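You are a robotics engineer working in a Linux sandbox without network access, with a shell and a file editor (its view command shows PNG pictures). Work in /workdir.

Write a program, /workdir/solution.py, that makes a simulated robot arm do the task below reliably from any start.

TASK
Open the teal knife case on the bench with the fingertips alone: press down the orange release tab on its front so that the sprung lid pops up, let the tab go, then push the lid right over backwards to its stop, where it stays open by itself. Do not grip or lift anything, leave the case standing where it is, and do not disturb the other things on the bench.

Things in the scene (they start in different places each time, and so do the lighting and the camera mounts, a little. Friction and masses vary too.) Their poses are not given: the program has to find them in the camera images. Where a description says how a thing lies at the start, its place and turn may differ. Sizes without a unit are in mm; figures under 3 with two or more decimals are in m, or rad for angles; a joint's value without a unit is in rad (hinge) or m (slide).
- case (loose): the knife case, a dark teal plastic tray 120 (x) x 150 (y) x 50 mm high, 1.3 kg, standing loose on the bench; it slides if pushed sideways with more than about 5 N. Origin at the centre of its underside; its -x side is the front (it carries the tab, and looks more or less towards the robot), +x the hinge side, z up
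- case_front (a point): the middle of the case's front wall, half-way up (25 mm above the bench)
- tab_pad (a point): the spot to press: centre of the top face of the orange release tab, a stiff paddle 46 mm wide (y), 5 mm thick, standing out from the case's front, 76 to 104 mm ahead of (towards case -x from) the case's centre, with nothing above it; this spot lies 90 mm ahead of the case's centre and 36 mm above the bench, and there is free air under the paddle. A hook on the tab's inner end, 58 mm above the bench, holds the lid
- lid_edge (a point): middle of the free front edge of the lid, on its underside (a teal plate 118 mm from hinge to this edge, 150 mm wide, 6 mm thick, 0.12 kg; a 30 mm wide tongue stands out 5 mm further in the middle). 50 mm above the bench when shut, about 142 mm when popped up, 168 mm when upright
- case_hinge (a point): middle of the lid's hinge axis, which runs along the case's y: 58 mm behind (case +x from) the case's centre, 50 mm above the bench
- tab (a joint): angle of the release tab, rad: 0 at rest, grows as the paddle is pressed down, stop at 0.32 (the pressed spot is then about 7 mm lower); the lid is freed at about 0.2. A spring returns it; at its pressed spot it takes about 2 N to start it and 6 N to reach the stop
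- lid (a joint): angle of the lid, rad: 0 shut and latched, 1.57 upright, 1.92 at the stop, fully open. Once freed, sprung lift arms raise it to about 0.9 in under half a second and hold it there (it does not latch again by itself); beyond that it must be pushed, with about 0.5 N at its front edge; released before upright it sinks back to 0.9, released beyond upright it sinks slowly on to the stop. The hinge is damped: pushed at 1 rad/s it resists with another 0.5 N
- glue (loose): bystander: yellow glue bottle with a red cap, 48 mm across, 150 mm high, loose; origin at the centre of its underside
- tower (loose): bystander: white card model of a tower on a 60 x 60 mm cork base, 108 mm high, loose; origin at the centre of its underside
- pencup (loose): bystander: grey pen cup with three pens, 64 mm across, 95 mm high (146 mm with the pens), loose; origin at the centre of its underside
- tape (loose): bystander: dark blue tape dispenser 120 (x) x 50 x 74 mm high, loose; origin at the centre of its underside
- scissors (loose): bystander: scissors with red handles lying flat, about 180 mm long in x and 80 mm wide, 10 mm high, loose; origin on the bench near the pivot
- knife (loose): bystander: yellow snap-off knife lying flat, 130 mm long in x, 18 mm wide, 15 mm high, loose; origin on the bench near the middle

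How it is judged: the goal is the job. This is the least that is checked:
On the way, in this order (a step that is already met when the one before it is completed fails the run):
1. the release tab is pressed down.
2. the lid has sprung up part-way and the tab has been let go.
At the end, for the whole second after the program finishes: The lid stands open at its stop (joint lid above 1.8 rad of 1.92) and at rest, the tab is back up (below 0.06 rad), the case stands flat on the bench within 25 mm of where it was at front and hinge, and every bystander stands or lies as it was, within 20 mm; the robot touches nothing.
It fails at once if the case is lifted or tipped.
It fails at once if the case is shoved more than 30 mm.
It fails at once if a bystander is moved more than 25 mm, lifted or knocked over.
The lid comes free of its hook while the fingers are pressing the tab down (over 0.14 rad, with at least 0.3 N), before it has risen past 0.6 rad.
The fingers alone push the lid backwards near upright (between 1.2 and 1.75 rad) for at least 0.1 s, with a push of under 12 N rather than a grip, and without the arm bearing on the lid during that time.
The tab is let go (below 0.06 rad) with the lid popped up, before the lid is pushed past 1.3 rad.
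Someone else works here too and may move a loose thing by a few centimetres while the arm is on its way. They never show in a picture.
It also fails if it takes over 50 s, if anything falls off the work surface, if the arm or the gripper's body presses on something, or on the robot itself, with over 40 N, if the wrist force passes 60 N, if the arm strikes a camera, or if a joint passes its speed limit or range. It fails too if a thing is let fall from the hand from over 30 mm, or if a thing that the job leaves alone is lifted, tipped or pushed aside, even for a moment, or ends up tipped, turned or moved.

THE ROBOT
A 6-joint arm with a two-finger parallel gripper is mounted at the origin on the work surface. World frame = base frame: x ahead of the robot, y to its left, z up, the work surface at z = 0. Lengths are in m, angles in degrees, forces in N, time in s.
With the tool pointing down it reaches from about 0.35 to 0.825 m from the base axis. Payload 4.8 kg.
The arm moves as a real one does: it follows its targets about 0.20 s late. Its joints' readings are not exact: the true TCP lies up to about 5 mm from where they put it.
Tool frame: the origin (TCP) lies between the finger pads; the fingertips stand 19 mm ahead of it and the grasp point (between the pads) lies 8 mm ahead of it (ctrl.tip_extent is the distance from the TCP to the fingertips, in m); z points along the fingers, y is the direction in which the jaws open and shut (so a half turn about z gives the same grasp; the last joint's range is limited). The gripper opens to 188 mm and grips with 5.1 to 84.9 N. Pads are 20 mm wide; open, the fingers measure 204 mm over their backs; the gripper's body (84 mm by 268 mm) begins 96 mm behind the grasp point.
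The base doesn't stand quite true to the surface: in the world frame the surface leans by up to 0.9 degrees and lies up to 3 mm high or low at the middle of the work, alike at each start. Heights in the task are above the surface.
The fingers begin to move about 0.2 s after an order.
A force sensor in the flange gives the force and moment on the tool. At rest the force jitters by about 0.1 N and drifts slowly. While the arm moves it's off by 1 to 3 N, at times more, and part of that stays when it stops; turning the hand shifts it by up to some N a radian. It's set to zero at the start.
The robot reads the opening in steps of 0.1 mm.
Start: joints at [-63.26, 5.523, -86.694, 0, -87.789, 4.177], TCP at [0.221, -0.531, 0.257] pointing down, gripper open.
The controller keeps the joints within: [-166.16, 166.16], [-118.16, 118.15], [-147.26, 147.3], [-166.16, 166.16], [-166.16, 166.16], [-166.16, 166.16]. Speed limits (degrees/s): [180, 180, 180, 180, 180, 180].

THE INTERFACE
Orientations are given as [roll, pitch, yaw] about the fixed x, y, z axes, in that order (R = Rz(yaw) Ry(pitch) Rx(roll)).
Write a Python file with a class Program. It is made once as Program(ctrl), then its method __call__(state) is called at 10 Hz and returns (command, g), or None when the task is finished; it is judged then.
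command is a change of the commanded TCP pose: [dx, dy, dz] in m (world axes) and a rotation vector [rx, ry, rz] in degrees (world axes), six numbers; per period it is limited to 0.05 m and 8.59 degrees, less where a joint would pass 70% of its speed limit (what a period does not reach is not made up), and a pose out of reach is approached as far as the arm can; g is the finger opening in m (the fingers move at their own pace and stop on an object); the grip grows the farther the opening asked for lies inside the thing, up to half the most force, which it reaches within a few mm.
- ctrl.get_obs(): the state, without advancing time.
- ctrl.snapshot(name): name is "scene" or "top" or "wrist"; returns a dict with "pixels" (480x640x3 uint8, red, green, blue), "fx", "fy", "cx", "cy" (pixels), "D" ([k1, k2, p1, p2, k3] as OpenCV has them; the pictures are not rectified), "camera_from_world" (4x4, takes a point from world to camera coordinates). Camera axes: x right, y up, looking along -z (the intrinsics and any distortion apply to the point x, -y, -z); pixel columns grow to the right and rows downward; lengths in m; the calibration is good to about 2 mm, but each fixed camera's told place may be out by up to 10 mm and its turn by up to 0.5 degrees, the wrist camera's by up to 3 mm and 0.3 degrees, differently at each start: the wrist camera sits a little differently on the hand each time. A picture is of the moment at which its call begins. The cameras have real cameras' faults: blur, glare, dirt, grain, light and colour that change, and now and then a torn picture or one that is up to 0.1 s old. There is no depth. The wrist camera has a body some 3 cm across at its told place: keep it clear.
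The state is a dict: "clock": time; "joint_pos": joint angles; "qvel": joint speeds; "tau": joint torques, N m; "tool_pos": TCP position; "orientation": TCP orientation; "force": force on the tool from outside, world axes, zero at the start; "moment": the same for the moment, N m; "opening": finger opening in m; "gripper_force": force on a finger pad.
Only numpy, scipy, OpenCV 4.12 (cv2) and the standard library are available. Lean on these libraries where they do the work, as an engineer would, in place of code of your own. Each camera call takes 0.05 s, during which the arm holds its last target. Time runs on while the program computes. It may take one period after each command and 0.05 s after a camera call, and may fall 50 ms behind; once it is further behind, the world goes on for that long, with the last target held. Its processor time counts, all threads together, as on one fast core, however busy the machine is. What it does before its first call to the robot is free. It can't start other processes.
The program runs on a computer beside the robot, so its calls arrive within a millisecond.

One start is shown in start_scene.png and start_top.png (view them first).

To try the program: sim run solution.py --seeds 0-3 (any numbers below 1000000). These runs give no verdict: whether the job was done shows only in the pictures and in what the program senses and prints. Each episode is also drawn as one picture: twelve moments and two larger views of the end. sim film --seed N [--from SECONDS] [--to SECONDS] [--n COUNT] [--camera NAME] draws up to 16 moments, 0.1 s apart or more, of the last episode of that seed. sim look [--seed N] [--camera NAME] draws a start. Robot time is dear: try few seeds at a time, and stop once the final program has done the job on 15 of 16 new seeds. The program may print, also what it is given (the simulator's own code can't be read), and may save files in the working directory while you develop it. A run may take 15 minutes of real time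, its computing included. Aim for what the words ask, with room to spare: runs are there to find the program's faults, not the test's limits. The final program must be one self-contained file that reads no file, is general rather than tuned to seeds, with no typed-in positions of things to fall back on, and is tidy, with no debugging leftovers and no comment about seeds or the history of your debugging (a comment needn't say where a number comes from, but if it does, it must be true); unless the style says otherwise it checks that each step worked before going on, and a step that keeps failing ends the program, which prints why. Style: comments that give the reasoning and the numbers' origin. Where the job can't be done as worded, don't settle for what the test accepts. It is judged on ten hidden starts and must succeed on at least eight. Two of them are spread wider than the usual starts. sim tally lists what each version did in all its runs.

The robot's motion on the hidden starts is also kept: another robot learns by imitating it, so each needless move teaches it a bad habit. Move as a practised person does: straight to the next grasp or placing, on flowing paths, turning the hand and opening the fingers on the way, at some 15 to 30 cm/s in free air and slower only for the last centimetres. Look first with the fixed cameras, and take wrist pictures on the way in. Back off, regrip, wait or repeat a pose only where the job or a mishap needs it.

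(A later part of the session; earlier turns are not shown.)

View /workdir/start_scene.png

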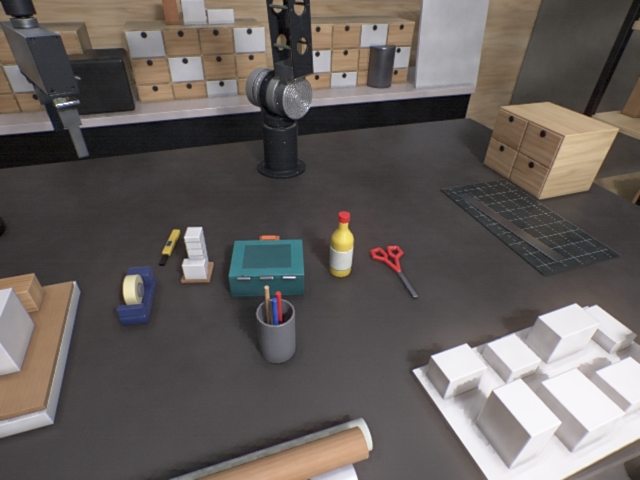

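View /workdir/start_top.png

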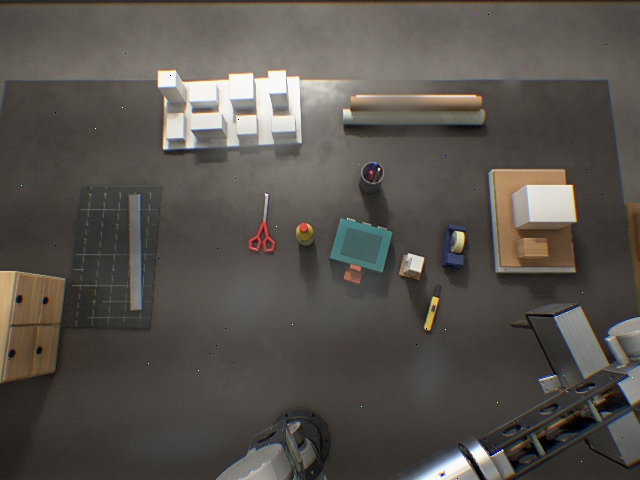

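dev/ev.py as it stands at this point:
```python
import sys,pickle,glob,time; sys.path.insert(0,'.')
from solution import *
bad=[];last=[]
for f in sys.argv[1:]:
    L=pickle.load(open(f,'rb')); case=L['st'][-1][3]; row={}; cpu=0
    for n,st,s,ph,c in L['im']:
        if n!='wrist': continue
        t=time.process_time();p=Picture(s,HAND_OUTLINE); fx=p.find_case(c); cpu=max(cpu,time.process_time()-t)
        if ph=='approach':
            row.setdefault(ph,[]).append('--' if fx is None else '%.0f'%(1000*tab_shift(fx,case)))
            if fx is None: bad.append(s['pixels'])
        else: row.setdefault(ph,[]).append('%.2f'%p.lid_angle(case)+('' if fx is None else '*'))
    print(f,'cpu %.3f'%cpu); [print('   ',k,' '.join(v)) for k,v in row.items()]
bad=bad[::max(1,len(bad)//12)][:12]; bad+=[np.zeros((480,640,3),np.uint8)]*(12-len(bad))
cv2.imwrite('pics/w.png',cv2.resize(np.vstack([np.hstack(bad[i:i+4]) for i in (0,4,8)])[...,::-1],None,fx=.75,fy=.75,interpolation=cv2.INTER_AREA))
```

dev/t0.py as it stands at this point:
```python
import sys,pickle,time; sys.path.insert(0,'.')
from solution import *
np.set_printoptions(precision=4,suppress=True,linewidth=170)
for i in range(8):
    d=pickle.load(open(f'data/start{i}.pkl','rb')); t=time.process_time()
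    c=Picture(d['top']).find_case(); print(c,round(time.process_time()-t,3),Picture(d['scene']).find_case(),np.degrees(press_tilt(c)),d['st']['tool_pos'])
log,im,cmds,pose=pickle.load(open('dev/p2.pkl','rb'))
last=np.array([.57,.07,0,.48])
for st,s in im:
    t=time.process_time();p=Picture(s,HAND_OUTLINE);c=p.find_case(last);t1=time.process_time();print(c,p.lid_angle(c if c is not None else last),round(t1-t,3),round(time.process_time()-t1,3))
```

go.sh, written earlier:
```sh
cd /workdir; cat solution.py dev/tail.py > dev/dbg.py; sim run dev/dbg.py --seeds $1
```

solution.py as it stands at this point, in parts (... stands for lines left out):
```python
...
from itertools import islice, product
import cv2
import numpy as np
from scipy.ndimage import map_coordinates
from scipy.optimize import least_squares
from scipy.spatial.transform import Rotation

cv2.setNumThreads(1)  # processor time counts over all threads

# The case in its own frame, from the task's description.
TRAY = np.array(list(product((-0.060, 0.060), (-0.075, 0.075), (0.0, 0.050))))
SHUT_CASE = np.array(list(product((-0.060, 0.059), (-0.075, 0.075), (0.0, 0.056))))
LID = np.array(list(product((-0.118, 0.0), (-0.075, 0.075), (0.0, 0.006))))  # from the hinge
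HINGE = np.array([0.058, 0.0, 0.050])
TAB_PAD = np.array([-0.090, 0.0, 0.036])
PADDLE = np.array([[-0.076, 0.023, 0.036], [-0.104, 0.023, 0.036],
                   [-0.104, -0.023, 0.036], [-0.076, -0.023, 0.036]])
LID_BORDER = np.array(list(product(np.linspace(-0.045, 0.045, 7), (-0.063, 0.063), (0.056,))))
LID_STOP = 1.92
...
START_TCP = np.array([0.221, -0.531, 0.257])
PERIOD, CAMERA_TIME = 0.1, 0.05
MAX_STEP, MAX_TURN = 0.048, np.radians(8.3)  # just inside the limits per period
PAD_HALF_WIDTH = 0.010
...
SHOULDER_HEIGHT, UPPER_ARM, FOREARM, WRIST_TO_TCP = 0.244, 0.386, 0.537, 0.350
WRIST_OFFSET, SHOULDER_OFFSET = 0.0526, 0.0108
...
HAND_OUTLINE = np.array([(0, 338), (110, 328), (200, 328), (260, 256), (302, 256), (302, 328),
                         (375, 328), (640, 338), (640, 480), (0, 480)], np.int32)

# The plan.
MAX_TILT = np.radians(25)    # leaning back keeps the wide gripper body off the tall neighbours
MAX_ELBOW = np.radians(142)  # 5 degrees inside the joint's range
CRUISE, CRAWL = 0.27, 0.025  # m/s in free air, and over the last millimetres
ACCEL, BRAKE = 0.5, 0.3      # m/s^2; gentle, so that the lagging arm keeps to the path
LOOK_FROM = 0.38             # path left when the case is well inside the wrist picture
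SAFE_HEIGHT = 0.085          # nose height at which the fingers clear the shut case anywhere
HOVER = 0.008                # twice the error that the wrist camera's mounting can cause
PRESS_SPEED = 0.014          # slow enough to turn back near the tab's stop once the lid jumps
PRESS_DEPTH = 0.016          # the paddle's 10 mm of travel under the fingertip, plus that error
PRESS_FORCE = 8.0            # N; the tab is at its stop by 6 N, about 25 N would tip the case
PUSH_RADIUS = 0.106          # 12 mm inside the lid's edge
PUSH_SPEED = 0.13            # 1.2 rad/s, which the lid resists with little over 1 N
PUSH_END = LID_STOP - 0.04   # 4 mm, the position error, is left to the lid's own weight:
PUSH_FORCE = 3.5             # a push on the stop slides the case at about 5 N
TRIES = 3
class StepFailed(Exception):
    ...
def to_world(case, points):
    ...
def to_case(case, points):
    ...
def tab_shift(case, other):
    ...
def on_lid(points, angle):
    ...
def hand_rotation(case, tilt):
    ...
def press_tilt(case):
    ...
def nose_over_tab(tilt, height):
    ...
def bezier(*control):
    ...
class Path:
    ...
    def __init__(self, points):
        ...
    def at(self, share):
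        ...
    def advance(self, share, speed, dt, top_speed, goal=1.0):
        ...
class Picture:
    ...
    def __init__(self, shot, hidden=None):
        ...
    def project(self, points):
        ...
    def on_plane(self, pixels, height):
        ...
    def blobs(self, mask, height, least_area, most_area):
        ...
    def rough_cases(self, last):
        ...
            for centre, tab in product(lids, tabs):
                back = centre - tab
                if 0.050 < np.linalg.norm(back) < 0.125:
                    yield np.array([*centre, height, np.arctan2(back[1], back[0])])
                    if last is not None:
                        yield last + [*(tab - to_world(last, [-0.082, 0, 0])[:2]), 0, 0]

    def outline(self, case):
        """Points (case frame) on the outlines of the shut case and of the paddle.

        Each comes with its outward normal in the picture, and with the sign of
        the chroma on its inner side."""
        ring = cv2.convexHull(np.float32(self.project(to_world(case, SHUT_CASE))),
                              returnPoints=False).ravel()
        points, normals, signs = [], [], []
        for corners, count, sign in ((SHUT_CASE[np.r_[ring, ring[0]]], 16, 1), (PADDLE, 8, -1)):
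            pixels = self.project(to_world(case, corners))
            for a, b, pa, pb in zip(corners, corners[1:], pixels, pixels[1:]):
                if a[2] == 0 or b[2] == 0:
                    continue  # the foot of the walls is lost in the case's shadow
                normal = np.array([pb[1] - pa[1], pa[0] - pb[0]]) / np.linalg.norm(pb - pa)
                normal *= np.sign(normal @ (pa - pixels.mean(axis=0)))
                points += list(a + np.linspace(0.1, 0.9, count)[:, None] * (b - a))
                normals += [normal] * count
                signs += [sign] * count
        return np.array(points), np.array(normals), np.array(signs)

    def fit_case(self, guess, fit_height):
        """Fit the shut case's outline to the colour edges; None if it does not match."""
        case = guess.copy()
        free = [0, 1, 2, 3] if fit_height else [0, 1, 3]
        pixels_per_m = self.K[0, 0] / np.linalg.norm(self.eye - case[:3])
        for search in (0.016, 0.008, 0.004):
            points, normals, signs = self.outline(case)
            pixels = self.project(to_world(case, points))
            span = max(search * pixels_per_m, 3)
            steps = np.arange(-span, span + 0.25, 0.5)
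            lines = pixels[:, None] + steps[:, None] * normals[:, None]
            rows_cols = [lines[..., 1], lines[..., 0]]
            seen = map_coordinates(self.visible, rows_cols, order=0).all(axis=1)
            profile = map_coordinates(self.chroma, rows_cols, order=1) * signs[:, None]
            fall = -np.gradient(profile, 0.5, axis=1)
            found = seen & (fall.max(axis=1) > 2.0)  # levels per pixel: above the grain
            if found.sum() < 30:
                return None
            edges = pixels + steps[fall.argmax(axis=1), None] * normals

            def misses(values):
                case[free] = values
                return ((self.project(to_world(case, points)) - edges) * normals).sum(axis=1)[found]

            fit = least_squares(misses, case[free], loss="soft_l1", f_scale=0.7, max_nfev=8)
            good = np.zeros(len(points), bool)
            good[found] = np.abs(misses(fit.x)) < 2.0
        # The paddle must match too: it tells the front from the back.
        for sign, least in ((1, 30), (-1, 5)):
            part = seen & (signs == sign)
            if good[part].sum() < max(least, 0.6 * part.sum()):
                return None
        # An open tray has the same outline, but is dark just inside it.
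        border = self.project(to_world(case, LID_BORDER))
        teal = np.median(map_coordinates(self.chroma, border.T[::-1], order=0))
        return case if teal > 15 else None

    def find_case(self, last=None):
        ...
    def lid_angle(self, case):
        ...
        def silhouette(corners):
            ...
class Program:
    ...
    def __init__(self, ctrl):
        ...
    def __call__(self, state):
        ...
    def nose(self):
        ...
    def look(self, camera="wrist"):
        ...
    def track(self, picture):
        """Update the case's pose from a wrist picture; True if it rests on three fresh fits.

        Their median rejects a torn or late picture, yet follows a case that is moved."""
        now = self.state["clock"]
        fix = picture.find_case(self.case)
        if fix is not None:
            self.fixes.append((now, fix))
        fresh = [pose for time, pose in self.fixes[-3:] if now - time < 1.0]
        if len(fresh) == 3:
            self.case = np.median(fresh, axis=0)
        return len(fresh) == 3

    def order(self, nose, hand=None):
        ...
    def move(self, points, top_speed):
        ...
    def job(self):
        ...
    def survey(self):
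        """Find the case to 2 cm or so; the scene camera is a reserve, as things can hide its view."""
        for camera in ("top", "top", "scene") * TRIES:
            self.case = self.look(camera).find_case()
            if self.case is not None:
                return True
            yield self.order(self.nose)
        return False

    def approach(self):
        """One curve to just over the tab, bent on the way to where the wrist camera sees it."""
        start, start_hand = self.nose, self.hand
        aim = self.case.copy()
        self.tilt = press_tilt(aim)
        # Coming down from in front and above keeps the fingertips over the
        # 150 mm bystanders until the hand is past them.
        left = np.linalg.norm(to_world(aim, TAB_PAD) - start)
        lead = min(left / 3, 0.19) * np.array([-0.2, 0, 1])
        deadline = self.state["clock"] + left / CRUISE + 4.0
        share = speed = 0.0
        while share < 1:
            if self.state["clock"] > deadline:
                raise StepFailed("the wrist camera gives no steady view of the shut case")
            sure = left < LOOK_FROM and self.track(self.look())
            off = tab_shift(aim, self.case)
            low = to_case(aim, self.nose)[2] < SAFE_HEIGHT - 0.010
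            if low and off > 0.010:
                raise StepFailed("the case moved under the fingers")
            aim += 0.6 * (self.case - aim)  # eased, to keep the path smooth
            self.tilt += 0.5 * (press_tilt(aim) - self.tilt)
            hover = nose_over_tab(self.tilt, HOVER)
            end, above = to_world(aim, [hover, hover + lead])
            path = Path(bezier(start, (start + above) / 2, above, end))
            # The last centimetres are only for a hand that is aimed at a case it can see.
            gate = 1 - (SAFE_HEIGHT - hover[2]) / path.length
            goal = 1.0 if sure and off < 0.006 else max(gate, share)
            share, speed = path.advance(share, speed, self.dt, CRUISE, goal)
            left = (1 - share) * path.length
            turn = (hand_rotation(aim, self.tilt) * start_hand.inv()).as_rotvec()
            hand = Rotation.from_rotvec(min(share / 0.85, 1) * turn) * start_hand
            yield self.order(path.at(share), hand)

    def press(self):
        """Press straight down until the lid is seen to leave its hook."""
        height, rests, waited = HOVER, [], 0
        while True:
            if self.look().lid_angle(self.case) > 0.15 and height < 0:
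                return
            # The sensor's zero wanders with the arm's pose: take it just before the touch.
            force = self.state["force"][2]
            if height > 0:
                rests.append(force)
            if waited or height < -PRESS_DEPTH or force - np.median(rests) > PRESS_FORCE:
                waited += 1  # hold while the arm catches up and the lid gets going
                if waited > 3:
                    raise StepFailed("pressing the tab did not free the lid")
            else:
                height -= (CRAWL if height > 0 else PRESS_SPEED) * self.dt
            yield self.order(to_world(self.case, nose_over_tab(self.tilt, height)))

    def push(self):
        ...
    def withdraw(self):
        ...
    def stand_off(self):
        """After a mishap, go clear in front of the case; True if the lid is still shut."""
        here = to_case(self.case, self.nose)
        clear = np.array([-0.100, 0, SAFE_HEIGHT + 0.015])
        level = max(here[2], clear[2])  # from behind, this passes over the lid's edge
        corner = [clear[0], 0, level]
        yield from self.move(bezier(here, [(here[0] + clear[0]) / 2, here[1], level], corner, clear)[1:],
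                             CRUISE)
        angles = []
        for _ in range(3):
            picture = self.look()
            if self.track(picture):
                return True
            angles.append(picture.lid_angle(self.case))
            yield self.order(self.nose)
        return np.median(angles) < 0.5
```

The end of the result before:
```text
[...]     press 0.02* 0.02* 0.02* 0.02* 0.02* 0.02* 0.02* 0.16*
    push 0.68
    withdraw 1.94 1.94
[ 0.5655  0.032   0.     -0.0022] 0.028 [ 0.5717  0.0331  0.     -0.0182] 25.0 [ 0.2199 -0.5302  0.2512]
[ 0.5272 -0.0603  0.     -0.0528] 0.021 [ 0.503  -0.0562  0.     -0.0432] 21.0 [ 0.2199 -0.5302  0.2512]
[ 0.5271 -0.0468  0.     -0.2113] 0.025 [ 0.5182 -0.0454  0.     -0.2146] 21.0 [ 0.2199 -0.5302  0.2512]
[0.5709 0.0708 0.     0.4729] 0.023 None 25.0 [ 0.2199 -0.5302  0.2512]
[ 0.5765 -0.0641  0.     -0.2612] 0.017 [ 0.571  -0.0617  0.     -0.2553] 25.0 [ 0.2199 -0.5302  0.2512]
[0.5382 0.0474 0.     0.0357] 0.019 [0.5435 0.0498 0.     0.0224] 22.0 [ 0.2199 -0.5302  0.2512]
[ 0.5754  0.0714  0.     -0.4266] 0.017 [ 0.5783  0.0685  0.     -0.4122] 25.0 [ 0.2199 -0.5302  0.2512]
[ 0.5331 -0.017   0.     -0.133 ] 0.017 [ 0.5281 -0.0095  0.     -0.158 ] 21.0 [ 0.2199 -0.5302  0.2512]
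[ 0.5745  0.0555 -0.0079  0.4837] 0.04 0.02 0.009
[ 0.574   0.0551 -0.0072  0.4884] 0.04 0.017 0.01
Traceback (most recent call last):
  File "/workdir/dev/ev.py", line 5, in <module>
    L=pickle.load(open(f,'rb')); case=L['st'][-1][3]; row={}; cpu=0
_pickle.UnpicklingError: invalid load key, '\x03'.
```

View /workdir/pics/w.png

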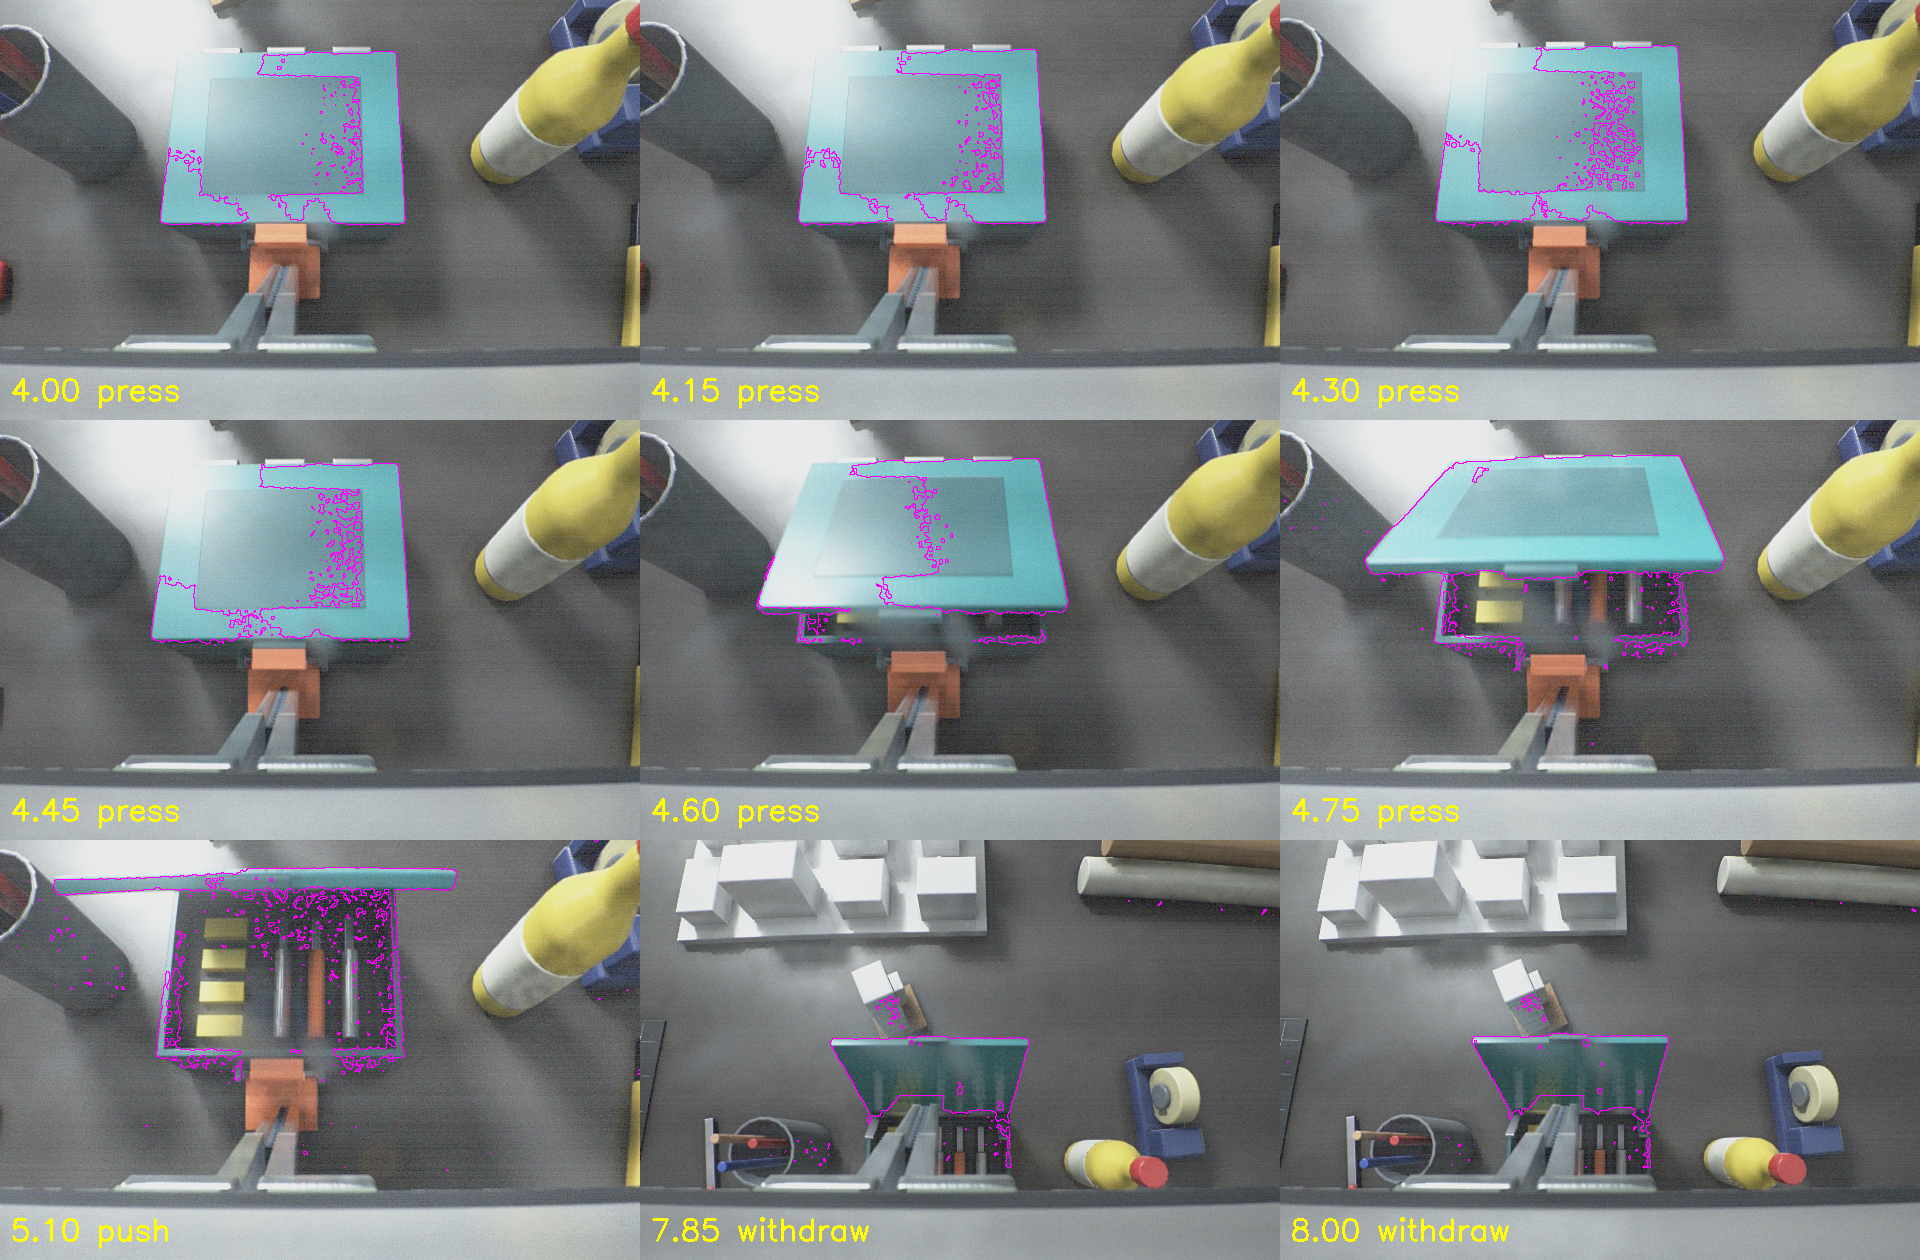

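```bash
cd /workdir; rm data/run_23612457.pkl; python3 dev/ev.py data/run_*
```

View /workdir/pics/w.png

```text
data/run_23426343.pkl cpu 0.047
    approach 3 3 2 1 1 0 0 1 0 0 0 0
    press 0.00* 0.00* 0.00* 0.00* 0.00* 0.00* 0.02* 0.36
    withdraw 1.94
data/run_23426721.pkl cpu 0.077
    approach -- 5 4 3 2 1 1 1 1 0 0 0 0
    press 0.02* 0.02* 0.02* 0.02* 0.02* 0.04* 0.02* 0.34
    withdraw 1.94
data/run_23612387.pkl cpu 0.074
    approach -- -- 3 3 2 1 1 0 0 0 0 0 0
    press 0.02* 0.02* 0.02* 0.02* 0.02* 0.02* 0.02* 0.16*
    push 0.68
    withdraw 1.94 1.94
data/run_23614161.pkl cpu 0.072
    approach -- -- -- -- -- 2 1 1 1 1 0 0 0
    press 0.02* 0.00* 0.02* 0.00* 0.00* 0.00* 0.00* 0.04* 0.32 0.56
    push 0.90
    withdraw 1.96 1.96
data/run_23631139.pkl cpu 0.068
    approach -- -- 4 3 2 2 1 1 1 1 0 0 0
    press 0.00* 0.00* 0.00* 0.00* 0.00* 0.00* 0.02* 0.24
    push 0.74
    withdraw 1.94 1.94
data/run_23632359.pkl cpu 0.060
    approach -- -- 2 2 1 0 0 0 0 1 0 0 0
    press 0.00* 0.00* 0.00* 0.00* 0.00* 0.02* 0.00* 0.16*
    push 0.68
    withdraw 1.94 1.94
```

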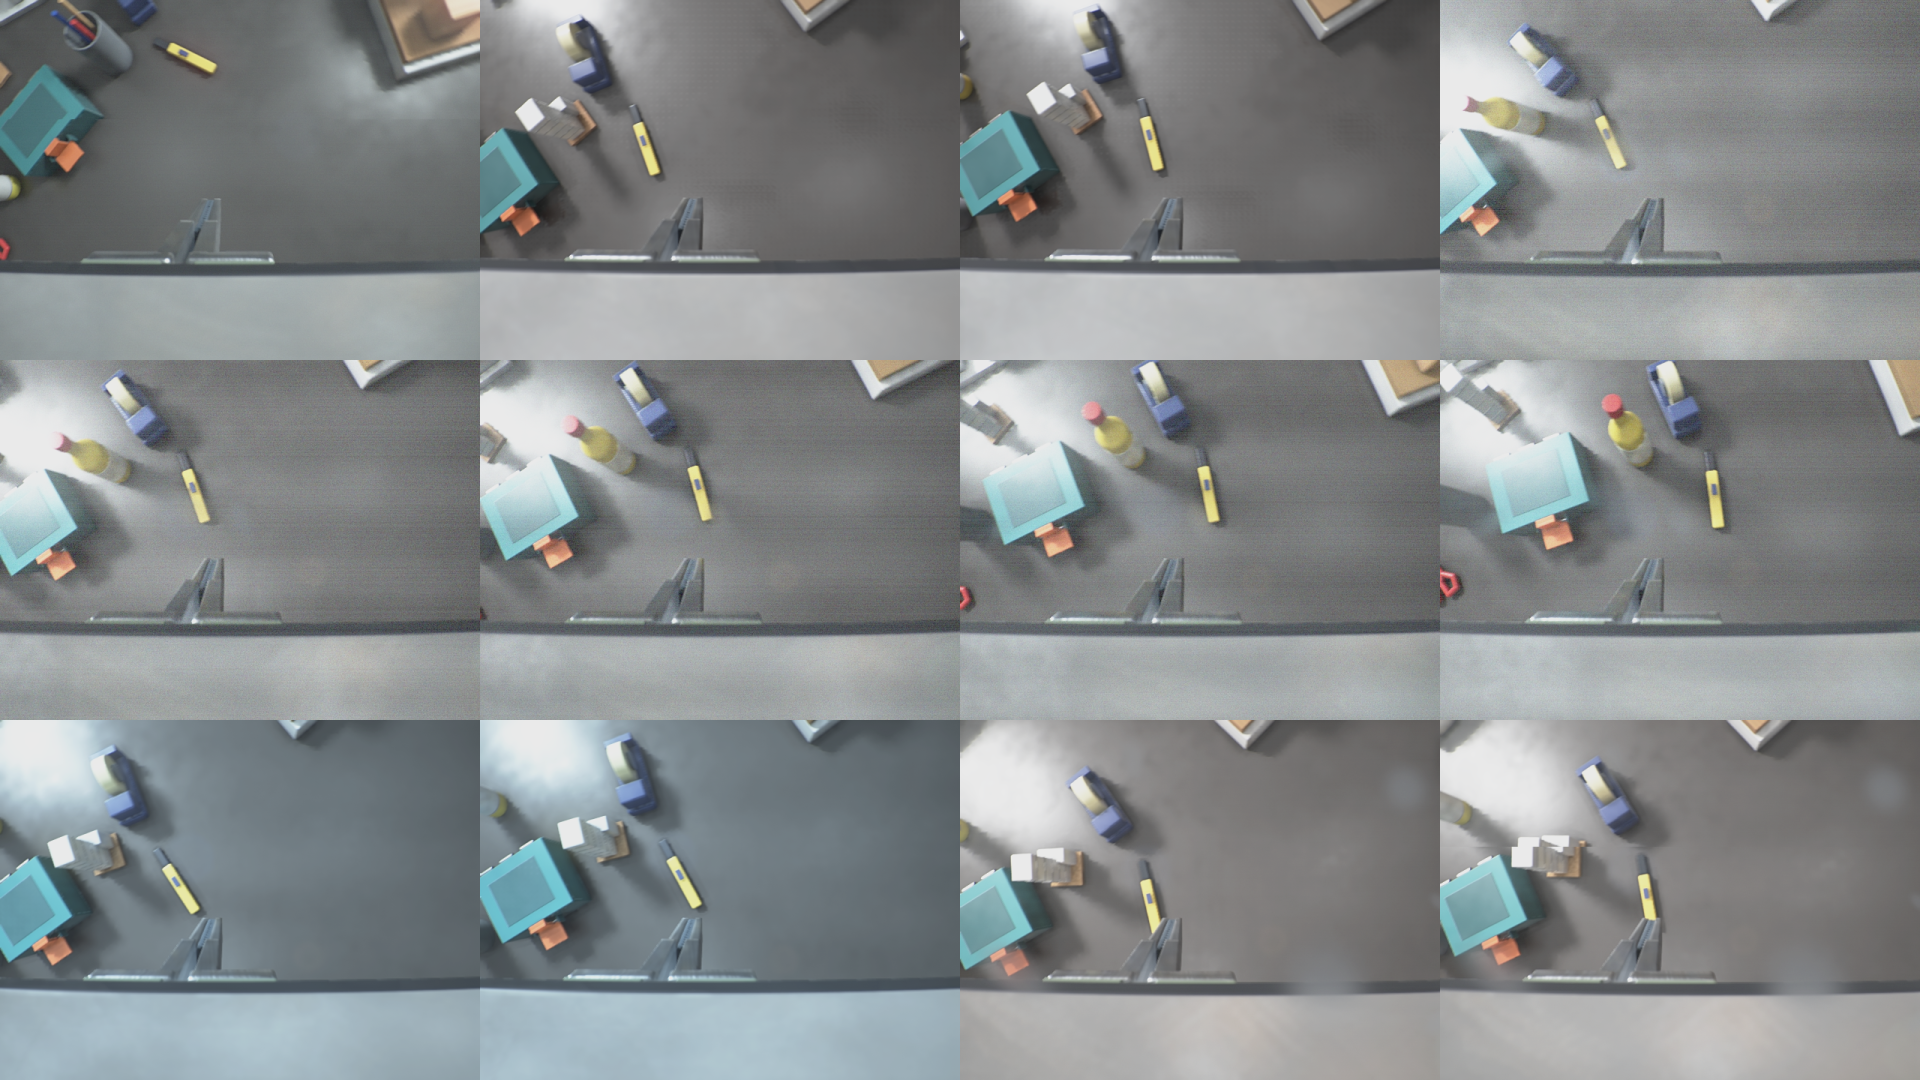

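```bash
cd /workdir; python3 - <<'E'
s=open('solution.py').read()
def rep(a,b):
    global s
    assert s.count(a)==1,a
    s=s.replace(a,b)
rep("SHUT_CASE = np.array(list(product((-0.060, 0.059), (-0.075, 0.075), (0.0, 0.056))))\n",
"""LID_TOP = np.array([[0.058, 0.075, 0.056], [-0.060, 0.075, 0.056],
                    [-0.060, -0.075, 0.056], [0.058, -0.075, 0.056]])
""")
a=s.index('    def outline(');b=s.index('    def fit_case')
s=s[:a]+'''    def outline(self, case):
        """Points (case frame) round the shut lid's top and the paddle's three free sides.

        Each comes with its outward normal in the picture, and with the sign of
        the chroma on its inner side."""
        points, normals, signs = [], [], []
        for corners, count, sign in ((LID_TOP[[0, 1, 2, 3, 0]], 16, 1), (PADDLE, 8, -1)):
            pixels = self.project(to_world(case, corners))
            for a, b, pa, pb in zip(corners, corners[1:], pixels, pixels[1:]):
                normal = np.array([pb[1] - pa[1], pa[0] - pb[0]]) / np.linalg.norm(pb - pa)
                normal *= np.sign(normal @ (pa - pixels.mean(axis=0)))
                points += list(a + np.linspace(0.1, 0.9, count)[:, None] * (b - a))
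                normals += [normal] * count
                signs += [sign] * count
        return np.array(points), np.array(normals), np.array(signs)

'''+s[b:]
rep("LOOK_FROM = 0.38 ","LOOK_FROM = 0.30 ")
open('solution.py','w').write(s)
E
cat > dev/stress.py <<'E'
import sys,pickle,glob,time; sys.path.insert(0,'.')
from solution import *
rng=np.random.default_rng(0)
for f in sys.argv[1:]:
    L=pickle.load(open(f,'rb')); case=L['st'][-1][3]; E=[];cpu=0
    for n,st,s,ph,c in [x for x in L['im'] if x[3]=='approach'][-9:]:
        p=Picture(s,HAND_OUTLINE)
        for k in range(12):
            a=rng.uniform(0,6.28); r=rng.uniform(.005,.06)
            t=time.process_time();fx=p.find_case(case+[r*np.cos(a),r*np.sin(a),0,rng.uniform(-.25,.25)]);cpu=max(cpu,time.process_time()-t)
            E.append(np.nan if fx is None else 1000*max(tab_shift(fx,case),abs(fx[2]-case[2])))
    E=np.array(E); print(f,'miss',np.isnan(E).sum(),'>5mm',(E>5).sum(),'max %.1f'%np.nanmax(E),'cpu %.3f'%cpu, ((p.find_case(case)-case)*1000).round(1))
E
python3 dev/ev.py data/run_* | grep -v withd; python3 dev/t0.py | head -8; python3 dev/stress.py data/run_*
```

```text
data/run_23426343.pkl cpu 0.047
    approach 3 2 1 0 0 1 1 1 1 1 1 1
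    press 0.00* 0.00* 0.00* 0.00* 0.00* 0.00* 0.02* 0.36
data/run_23426721.pkl cpu 0.072
    approach 15 2 2 1 1 1 0 0 1 1 1 1 2
    press 0.02* 0.02* 0.02* 0.02* 0.02* 0.04* 0.02* 0.34
data/run_23612387.pkl cpu 0.064
    approach 2 3 2 2 1 0 0 0 1 1 2 1 2
    press 0.02* 0.02* 0.02* 0.02* 0.02* 0.02* 0.02* 0.16
    push 0.68
data/run_23614161.pkl cpu 0.070
    approach -- -- 3 3 2 2 1 0 1 1 1 1 1
    press 0.02* 0.00* 0.02* 0.00* 0.00* 0.00* 0.00* 0.04* 0.32 0.56
    push 0.90
data/run_23631139.pkl cpu 0.081
    approach 4 4 3 2 2 1 1 1 1 1 1 1 1
    press 0.00* 0.00* 0.00* 0.00* 0.00* 0.00* 0.02* 0.24
    push 0.74
data/run_23632359.pkl cpu 0.059
    approach 3 10 1 1 0 0 1 1 1 1 1 1 1
    press 0.00* 0.00* 0.00* 0.00* 0.00* 0.02* 0.00* 0.16
    push 0.68
[0.566  0.0321 0.     0.0016] 0.026 [ 0.5726  0.0343  0.     -0.0102] 25.0 [ 0.2199 -0.5302  0.2512]
[ 0.5282 -0.0604  0.     -0.0531] 0.017 [ 0.5061 -0.0581  0.     -0.0556] 21.0 [ 0.2199 -0.5302  0.2512]
[ 0.5279 -0.0469  0.     -0.2091] 0.022 [ 0.52   -0.0452  0.     -0.2105] 21.0 [ 0.2199 -0.5302  0.2512]
[0.5716 0.0712 0.     0.4771] 0.02 None 25.0 [ 0.2199 -0.5302  0.2512]
[ 0.5773 -0.0643  0.     -0.2603] 0.023 [ 0.5736 -0.0625  0.     -0.2554] 25.0 [ 0.2199 -0.5302  0.2512]
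[0.5391 0.0476 0.     0.0396] 0.026 [0.544  0.0496 0.     0.032 ] 22.0 [ 0.2199 -0.5302  0.2512]
[ 0.5762  0.0712  0.     -0.4263] 0.021 [ 0.5798  0.0678  0.     -0.4139] 25.0 [ 0.2199 -0.5302  0.2512]
[ 0.5341 -0.0171  0.     -0.1329] 0.022 [ 0.5307 -0.0099  0.     -0.1568] 22.0 [ 0.2199 -0.5302  0.2512]
data/run_23426343.pkl miss 0 >5mm 0 max 2.0 cpu 0.028 [ 1.3 -0.  -0.1  0.7]
data/run_23426721.pkl miss 0 >5mm 0 max 1.8 cpu 0.029 [ 1.4  0.8 -0.3 -0.6]
data/run_23612387.pkl miss 0 >5mm 0 max 4.3 cpu 0.026 [ 1.6  0.1 -0.2 -0. ]
data/run_23614161.pkl miss 0 >5mm 2 max 12.2 cpu 0.035 [ 1.3  0.1 -0.1  0.8]
data/run_23631139.pkl miss 0 >5mm 0 max 3.2 cpu 0.024 [ 0.9 -0.   0.3  1.1]
data/run_23632359.pkl miss 0 >5mm 0 max 4.9 cpu 0.027 [ 1.1 -0.2 -0.  -0.8]
```

```bash
cd /workdir; cat > dev/res.py <<'E'
import sys,pickle; sys.path.insert(0,'.')
from solution import *
np.set_printoptions(precision=1,suppress=True)
for f in sys.argv[1:]:
    L=pickle.load(open(f,'rb'))
    for n,st,s,ph,c in [x for x in L['im'] if x[3]=='approach'][-5::4]:
        p=Picture(s,HAND_OUTLINE); c=p.find_case(c); pts,nr,sg=p.outline(c); px=p.project(to_world(c,pts))
        steps=np.arange(-7,7,.25); l=px[:,None]+steps[:,None]*nr[:,None]
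        fall=-np.gradient(map_coordinates(p.chroma,[l[...,1],l[...,0]],order=3)*sg[:,None],axis=1)
        d=steps[fall.argmax(1)]*np.linalg.norm(p.eye-c[:3]-[0,0,.05])/.335
        print(np.array([np.median(x) for x in np.split(d,[16,32,48,64,72,80])]))
E
python3 dev/res.py data/run_*
```

```text
[ 0.2 -0.2  0.2 -0.1  0.6  0.1  0.2]
[ 0.1 -0.2  0.2 -0.4  0.4  0.6 -0.2]
[ 0.2 -0.2  0.2 -0.2  1.   0.6  0.2]
[ 0.3 -0.3  0.2 -0.4  0.6  0.4  0.2]
[ 0.1 -0.3  0.3 -0.3  0.8  0.6  0.4]
[ 0.2 -0.2  0.2 -0.4  0.4  0.9 -0.2]
[ 0.  -0.5  0.3 -0.1  0.9  1.1  0.3]
[ 0.2 -0.4  0.2 -0.2  0.8  0.6 -0.2]
[ 0.  -0.2  0.2 -0.1  0.5  0.1  0.2]
[ 0.  -0.2  0.   0.1  0.5  2.1  0. ]
[ 0.  -0.4  0.3 -0.1  0.8  0.5  0.8]
[ 0.1 -0.2  0.2 -0.3  0.5  0.7 -0.2]
```

```bash
cd /workdir; mkdir -p old; mv data/run_* old/; bash dev/go.sh 10-17 | grep -v drawn; python3 dev/ev.py data/run_*
```

```text
seed 10: ran (8.4 s)
  peaks (forces smoothed over 0.04 s; joint_speed as a share of its limit): {'wrist_N': 3.06, 'joint_speed': 0.28}
  printed:
    /workdir/data/run_23813_7e56.pkl case [ 0.496 -0.133 -0.005 -0.461] shift [-1.2 -1.  -4.5  7.4] tilt 19 elbow 143.1 cpu 0.036 Fz 4.4
seed 11: ran (8.45 s)
  peaks (forces smoothed over 0.04 s; joint_speed as a share of its limit): {'wrist_N': 3.21, 'joint_speed': 0.25}
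  printed:
    /workdir/data/run_23812_f5b8.pkl case [ 0.567 -0.073 -0.007 -0.133] shift [ 8.  -4.  -7.2 -1.1] tilt 25 elbow 141.3 cpu 0.045 Fz 3.7
seed 12: ran (8.45 s)
  peaks (forces smoothed over 0.04 s; joint_speed as a share of its limit): {'wrist_N': 3.54, 'joint_speed': 0.36}
  printed:
    /workdir/data/run_23815_470c.pkl case [ 0.563 -0.141 -0.003  0.442] shift [-2.2 -6.1 -2.8  2.5] tilt 25 elbow 124.7 cpu 0.036 Fz 5.4
seed 13: ran (9.0 s)
  peaks (forces smoothed over 0.04 s; joint_speed as a share of its limit): {'wrist_N': 3.25, 'joint_speed': 0.25}
  printed:
    /workdir/data/run_23813_5277.pkl case [ 0.566  0.062 -0.005  0.173] shift [ -9.9 -10.9  -5.   13.4] tilt 25 elbow 141.1 cpu 0.039 Fz 3.5
seed 14: ran (8.7 s)
  peaks (forces smoothed over 0.04 s; joint_speed as a share of its limit): {'wrist_N': 3.29, 'joint_speed': 0.22}
  printed:
    /workdir/data/run_23835_8341.pkl case [ 0.634 -0.101 -0.005 -0.102] shift [ -1.6 -12.3  -4.5  -5.8] tilt 25 elbow 130.8 cpu 0.034 Fz 3.2
seed 15: ran (9.5 s)
  peaks (forces smoothed over 0.04 s; joint_speed as a share of its limit): {'wrist_N': 3.74, 'joint_speed': 0.33}
  printed:
    /workdir/data/run_23836_b502.pkl case [ 0.532  0.075 -0.003 -0.382] shift [ 0.2 -4.4 -2.6  7.6] tilt 25 elbow 140.1 cpu 0.064 Fz 4.5
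seed 16: ran (8.4 s)
  peaks (forces smoothed over 0.04 s; joint_speed as a share of its limit): {'wrist_N': 3.14, 'joint_speed': 0.21}
  printed:
    /workdir/data/run_23834_ab7e.pkl case [ 0.597 -0.14  -0.005  0.068] shift [ 1.6  6.6 -5.   1. ] tilt 25 elbow 131.0 cpu 0.039 Fz 4.4
seed 17: ran (8.55 s)
  peaks (forces smoothed over 0.04 s; joint_speed as a share of its limit): {'wrist_N': 3.24, 'joint_speed': 0.22}
  printed:
    /workdir/data/run_23836_d356.pkl case [ 0.597 -0.153 -0.002 -0.057] shift [  9.3 -11.2  -1.7   0.5] tilt 25 elbow 132.5 cpu 0.034 Fz 3.7
8 run
data/run_23812_f5b8.pkl cpu 0.072
    approach 4 3 3 2 2 1 0 0 0 0 0
    press 0.02* 0.02* 0.02* 0.02* 0.02* 0.26
    push 0.62
    withdraw 1.92 1.92
data/run_23813_5277.pkl cpu 0.053
    approach 2 2 2 2 2 1 0 0 0 0 0
    press 0.02* 0.02* 0.02* 0.02* 0.02* 0.02* 0.16*
    push 0.66
    withdraw 1.94 1.94
data/run_23813_7e56.pkl cpu 0.064
    approach 3 3 3 2 2 1 0 3 0 0 0
    press 0.00* 0.00* 0.00* 0.00* 0.00* 0.04* 0.36
    push 0.80
    withdraw 1.92 1.92
data/run_23815_470c.pkl cpu 0.063
    approach 2 1 1 1 1 1 0 1 0 0 0
    press 0.02* 0.00* 0.00* 0.00* 0.02* 0.02* 0.12 0.40
    push 0.78
    withdraw 1.92 1.92
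data/run_23834_ab7e.pkl cpu 0.050
    approach 3 3 2 2 2 2 1 0 0 0 0
    press 0.02* 0.02* 0.02* 0.02* 0.02* 0.04* 0.38
    push 0.82
    withdraw 1.94 1.94
data/run_23835_8341.pkl cpu 0.057
    approach 12 2 2 1 2 1 5 0 0 0 0
    press 0.00* 0.00* 0.00* 0.00* 0.00* 0.02* 0.20
    push 0.66
    withdraw 1.94 1.94
data/run_23836_b502.pkl cpu 0.058
    approach 2 2 2 1 1 0 0 -- 0 0 0
    press 0.00* 0.00* 0.00* 0.00* 0.00* 0.00* 0.00* 0.12 0.40
    push 0.76
    withdraw 1.92 1.92
data/run_23836_d356.pkl cpu 0.056
    approach 5 3 3 3 2 1 0 0 0 0 0
    press 0.00* 0.00* 0.00* 0.00* 0.00* 0.02* 0.02* 0.26
    push 0.74
    withdraw 1.92 1.94
```

```bash
cd /workdir; cat > dev/diff.py <<'E'
import sys,pickle; sys.path.insert(0,'.')
from solution import *
out=[]
for f in sys.argv[1:]:
    L=pickle.load(open(f,'rb')); s=L['im'][0][2]; u=np.int32(Picture(s).project(L['st'][-1][3][None,:3])[0])
    g=lambda x:cv2.resize(cv2.getRectSubPix(x['pixels'],(240,180),(float(u[0]),float(u[1]-10))),None,fx=2,fy=2,interpolation=cv2.INTER_CUBIC)
    out.append(cv2.addWeighted(g(s),.5,g(L['end']['top']),.5,0))
out+=[out[0]*0]*(-len(out)%4)
cv2.imwrite('pics/w.png',np.vstack([np.hstack(out[i:i+4]) for i in range(0,len(out),4)])[...,::-1])
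E
python3 dev/diff.py data/run_* old/run_*
cat > dev/ik.py <<'E'
import sys; sys.path.insert(0,'.')
from solution import *
R=Rotation
def fk(q):
    r=R.identity();rs=[]
    for a,s,v in zip('zyyzyz',(1,1,-1,1,-1,1),q): r=r*R.from_euler(a,s*v); rs.append(r)
    return np.array([0,0,.2439])+rs[0].apply([0,.0108,0])+rs[1].apply([0,0,.3863])+rs[2].apply([0,0,.5367])+rs[3].apply([0,-.0526,0])+rs[4].apply([0,0,.3502]),r*R.from_euler('z',np.pi)
def ik(p,h):
    def f(q):
        P,H=fk(q);return np.r_[P-p,(H*h.inv()).as_rotvec()]
    return np.degrees(least_squares(f,np.radians([0,-20,-135,0,-50,0])).x)
for r in (.44,.48,.52,.56,.68):
  row=[]
  for yaw in (-60,-40,-20,0,20,40,60):
    c=np.array([r,0,-.005,np.radians(yaw)]);t=press_tilt(c);h=hand_rotation(c,t)
    q=[ik(to_world(c,n)-h.apply([.01,0,.019]),h) for n in (nose_over_tab(t,-.011),[-.1,0,.1],[.09,0,.15])]
    row.append('%2.0f/%5.1f'%(np.degrees(t),max(-x[2] for x in q)))
  print(r,row)
E
python3 dev/ik.py
```

View /workdir/pics/w.png

```text
0.44 ['25/135.0', '19/143.9', ' 9/142.3', ' 7/141.8', ' 9/141.4', '19/140.1', '25/129.8']
0.48 ['25/130.2', '25/142.3', '16/143.2', '13/142.0', '16/141.2', '25/137.1', '25/124.9']
0.52 ['25/125.2', '25/137.3', '22/143.4', '19/142.3', '22/140.2', '25/132.0', '25/119.8']
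0.56 ['25/119.9', '25/132.1', '25/140.7', '25/142.6', '25/136.9', '25/126.8', '25/114.5']
0.68 ['25/102.5', '25/115.3', '25/123.8', '25/125.3', '25/120.0', '25/110.1', '25/ 97.1']
```

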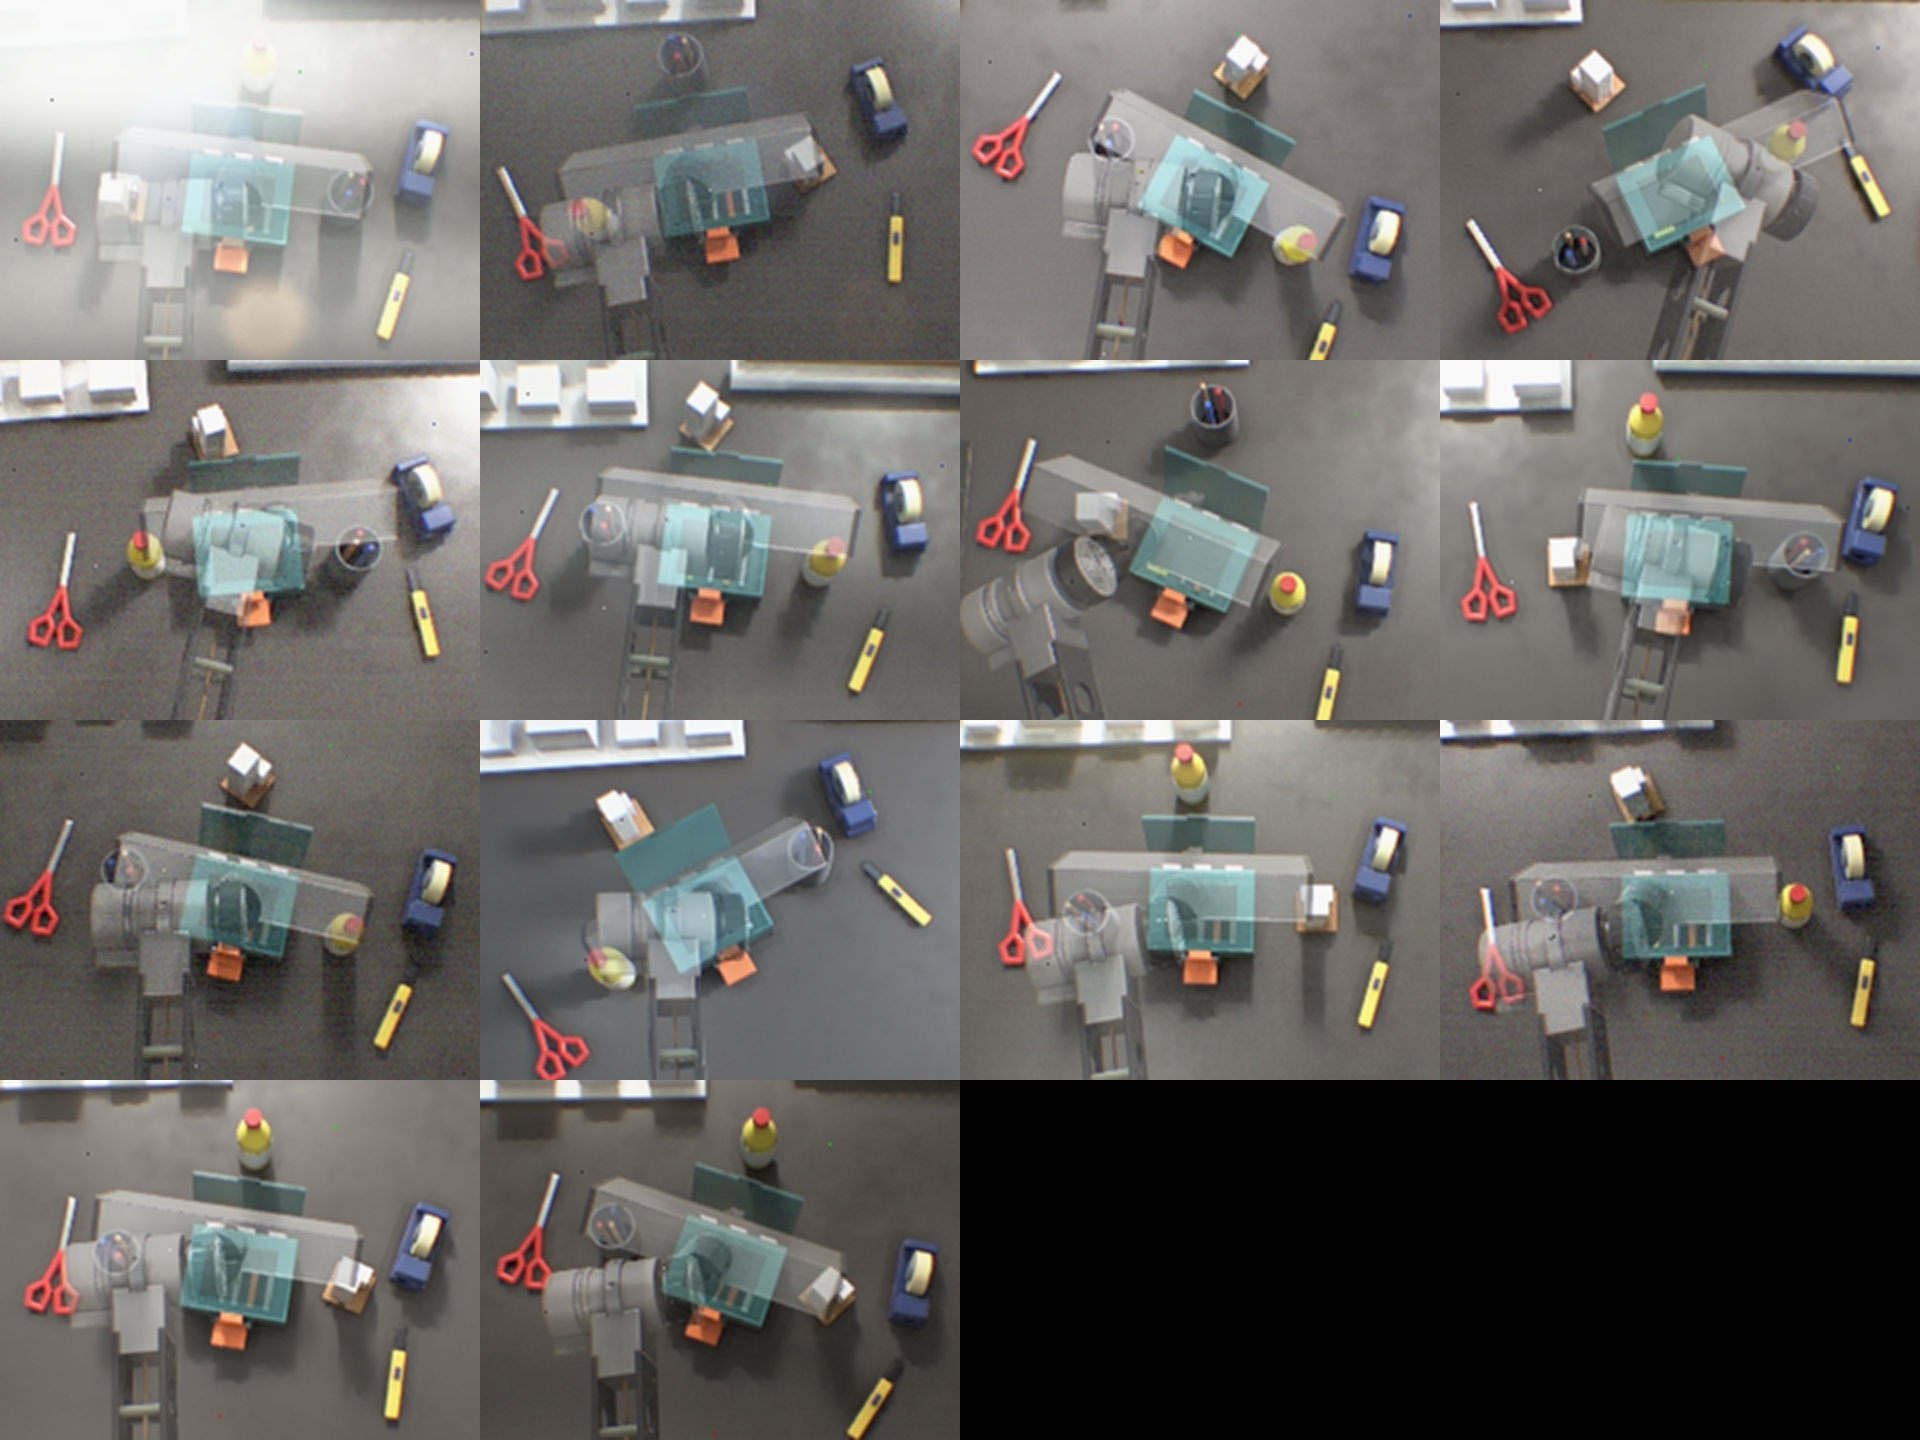

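```bash
cd /workdir; python3 - <<'E'
s=open('solution.py').read()
def rep(a,b):
    global s
    assert s.count(a)==1,a
    s=s.replace(a,b)
rep('''        """Update the case's pose from a wrist picture; True if it rests on three fresh fits.

        Their median rejects a torn or late picture, yet follows a case that is moved."""''',
'''        """Update the case's pose from a wrist picture; True if it can be relied on.

        The median of three fresh fits rejects a torn or late picture, yet follows
        a case that is moved.  A newest fit far from it may be the first sign of that."""''')
rep("        return len(fresh) == 3\n","        return len(fresh) == 3 and tab_shift(fresh[-1], self.case) < MOVED\n")
rep("HOVER = 0.008 ","MOVED = 0.012                # a shift of the tab beyond any scatter of the close fits\nHOVER = 0.008 ")
a=s.index('        """Find the case to 2 cm'); b=s.index('    def approach')
s=s[:a]+'''        """Find the case to 2 cm or so; the scene camera is a reserve, as things can hide its view."""
        for attempt in range(2 * TRIES):
            for camera in ("top", "scene"):
                picture = self.look(camera)
                self.case = picture.find_case()
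                if self.case is None and attempt:
                    # Under heavy glare a guess will do: the wrist camera must confirm it anyway.
                    self.case = next(picture.rough_cases(None), None)
                if self.case is not None:
                    return True
            yield self.order(self.nose)
        return False

'''+s[b:]
rep('''            low = to_case(aim, self.nose)[2] < SAFE_HEIGHT - 0.010
            if low and off > 0.010:
                raise StepFailed("the case moved under the fingers")
''','''            if to_case(aim, self.nose)[2] > SAFE_HEIGHT - 0.010:
                rest = self.state["force"][2]
            elif off > MOVED:
                raise StepFailed("the case moved under the fingers")
            elif self.state["force"][2] - rest > PRESS_FORCE:
                raise StepFailed("the fingers met something above the tab")
''')
rep("        share = speed = 0.0\n        while share < 1:\n            if self.state","        share, speed, rest = 0.0, 0.0, self.state[\"force\"][2]\n        while share < 1:\n            if self.state")
rep("off < 0.006 else","off < MOVED / 2 else")
rep('''            if self.look().lid_angle(self.case) > 0.15 and height < 0:
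                return
''','''            picture = self.look()
            if height > -0.004:  # too high yet for the lid to be free
                fix = picture.find_case(self.case)
                if fix is not None and tab_shift(fix, self.case) > MOVED:
                    raise StepFailed("the case moved under the fingers")
            elif picture.lid_angle(self.case) > 0.11:  # a shut lid reads up to 0.06
                return
''')
rep('''        angles = []
        for _ in range(3):
            picture = self.look()
            if self.track(picture):
                return True
            angles.append(picture.lid_angle(self.case))
            yield self.order(self.nose)
''','''        angles = []
        for _ in range(3):
            picture = self.look()
            if self.track(picture):
                return True
            angles.append(picture.lid_angle(self.case))
            yield self.order(self.nose)
''')
open('solution.py','w').write(s)
E
cat > dev/fault.py <<'E'

_P2 = Program
class Program(_P2):
    def __init__(s, c):
        super().__init__(c); snap = s.ctrl.snapshot
        def fake(n):
            r = dict(snap(n))
            if s.state['clock'] < T_MOVE:
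                M = np.eye(4); M[:2, 3] = -0.032, -0.022
                r['camera_from_world'] = r['camera_from_world'] @ M
            return r
        s.ctrl.snapshot = fake; s.n = [0, 0]
    def press(s):
        global PRESS_DEPTH
        PRESS_DEPTH = 0.0 if (BAD and s.n[0] == 0) else 0.016; s.n[0] += 1
        yield from super().press()
    def push(s):
        global PUSH_RADIUS
        PUSH_RADIUS = 0.142 if (BAD and s.n[1] == 0) else 0.106; s.n[1] += 1
        yield from super().push()
E
for c in "2.0 0" "2.6 0" "0 1"; do set -- $c; (cat solution.py dev/tail.py dev/fault.py; echo "T_MOVE=$1; BAD=$2") > dev/f.py; sim run dev/f.py --seeds 13; done
```

```text
seed 13: ran (9.05 s)
  peaks (forces smoothed over 0.04 s; joint_speed as a share of its limit): {'wrist_N': 3.75, 'joint_speed': 0.22}
  printed:
    /workdir/data/run_23945_077e.pkl case [ 0.566  0.062 -0.005  0.173] shift [-41.9 -33.   -5.1  12.5] tilt 25 elbow 141.1 cpu 0.032 Fz 3.8
seed 13 drawn, picture: /workdir/pics/film_26_13.png
1 run
seed 13: ran (9.5 s)
  peaks (forces smoothed over 0.04 s; joint_speed as a share of its limit): {'wrist_N': 3.12, 'joint_speed': 0.22}
  printed:
    /workdir/data/run_23964_27b3.pkl case [ 0.566  0.062 -0.005  0.173] shift [-41.9 -32.8  -5.   12.6] tilt 25 elbow 141.1 cpu 0.076 Fz 3.3
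seed 13 drawn, picture: /workdir/pics/film_27_13.png
1 run
seed 13: ran (18.5 s)
  peaks (forces smoothed over 0.04 s; joint_speed as a share of its limit): {'wrist_N': 3.36, 'joint_speed': 0.25}
  printed:
    Failed: pressing the tab did not free the lid.
    Failed: the lid did not stay at its stop (seen at 0.92 rad).
    /workdir/data/run_23997_a2ce.pkl case [ 0.566  0.062 -0.005  0.175] shift [ -9.9 -11.   -5.   14.5] tilt 25 elbow 141.1 cpu 0.087 Fz 3.7
seed 13 drawn, picture: /workdir/pics/film_28_13.png
1 run
```

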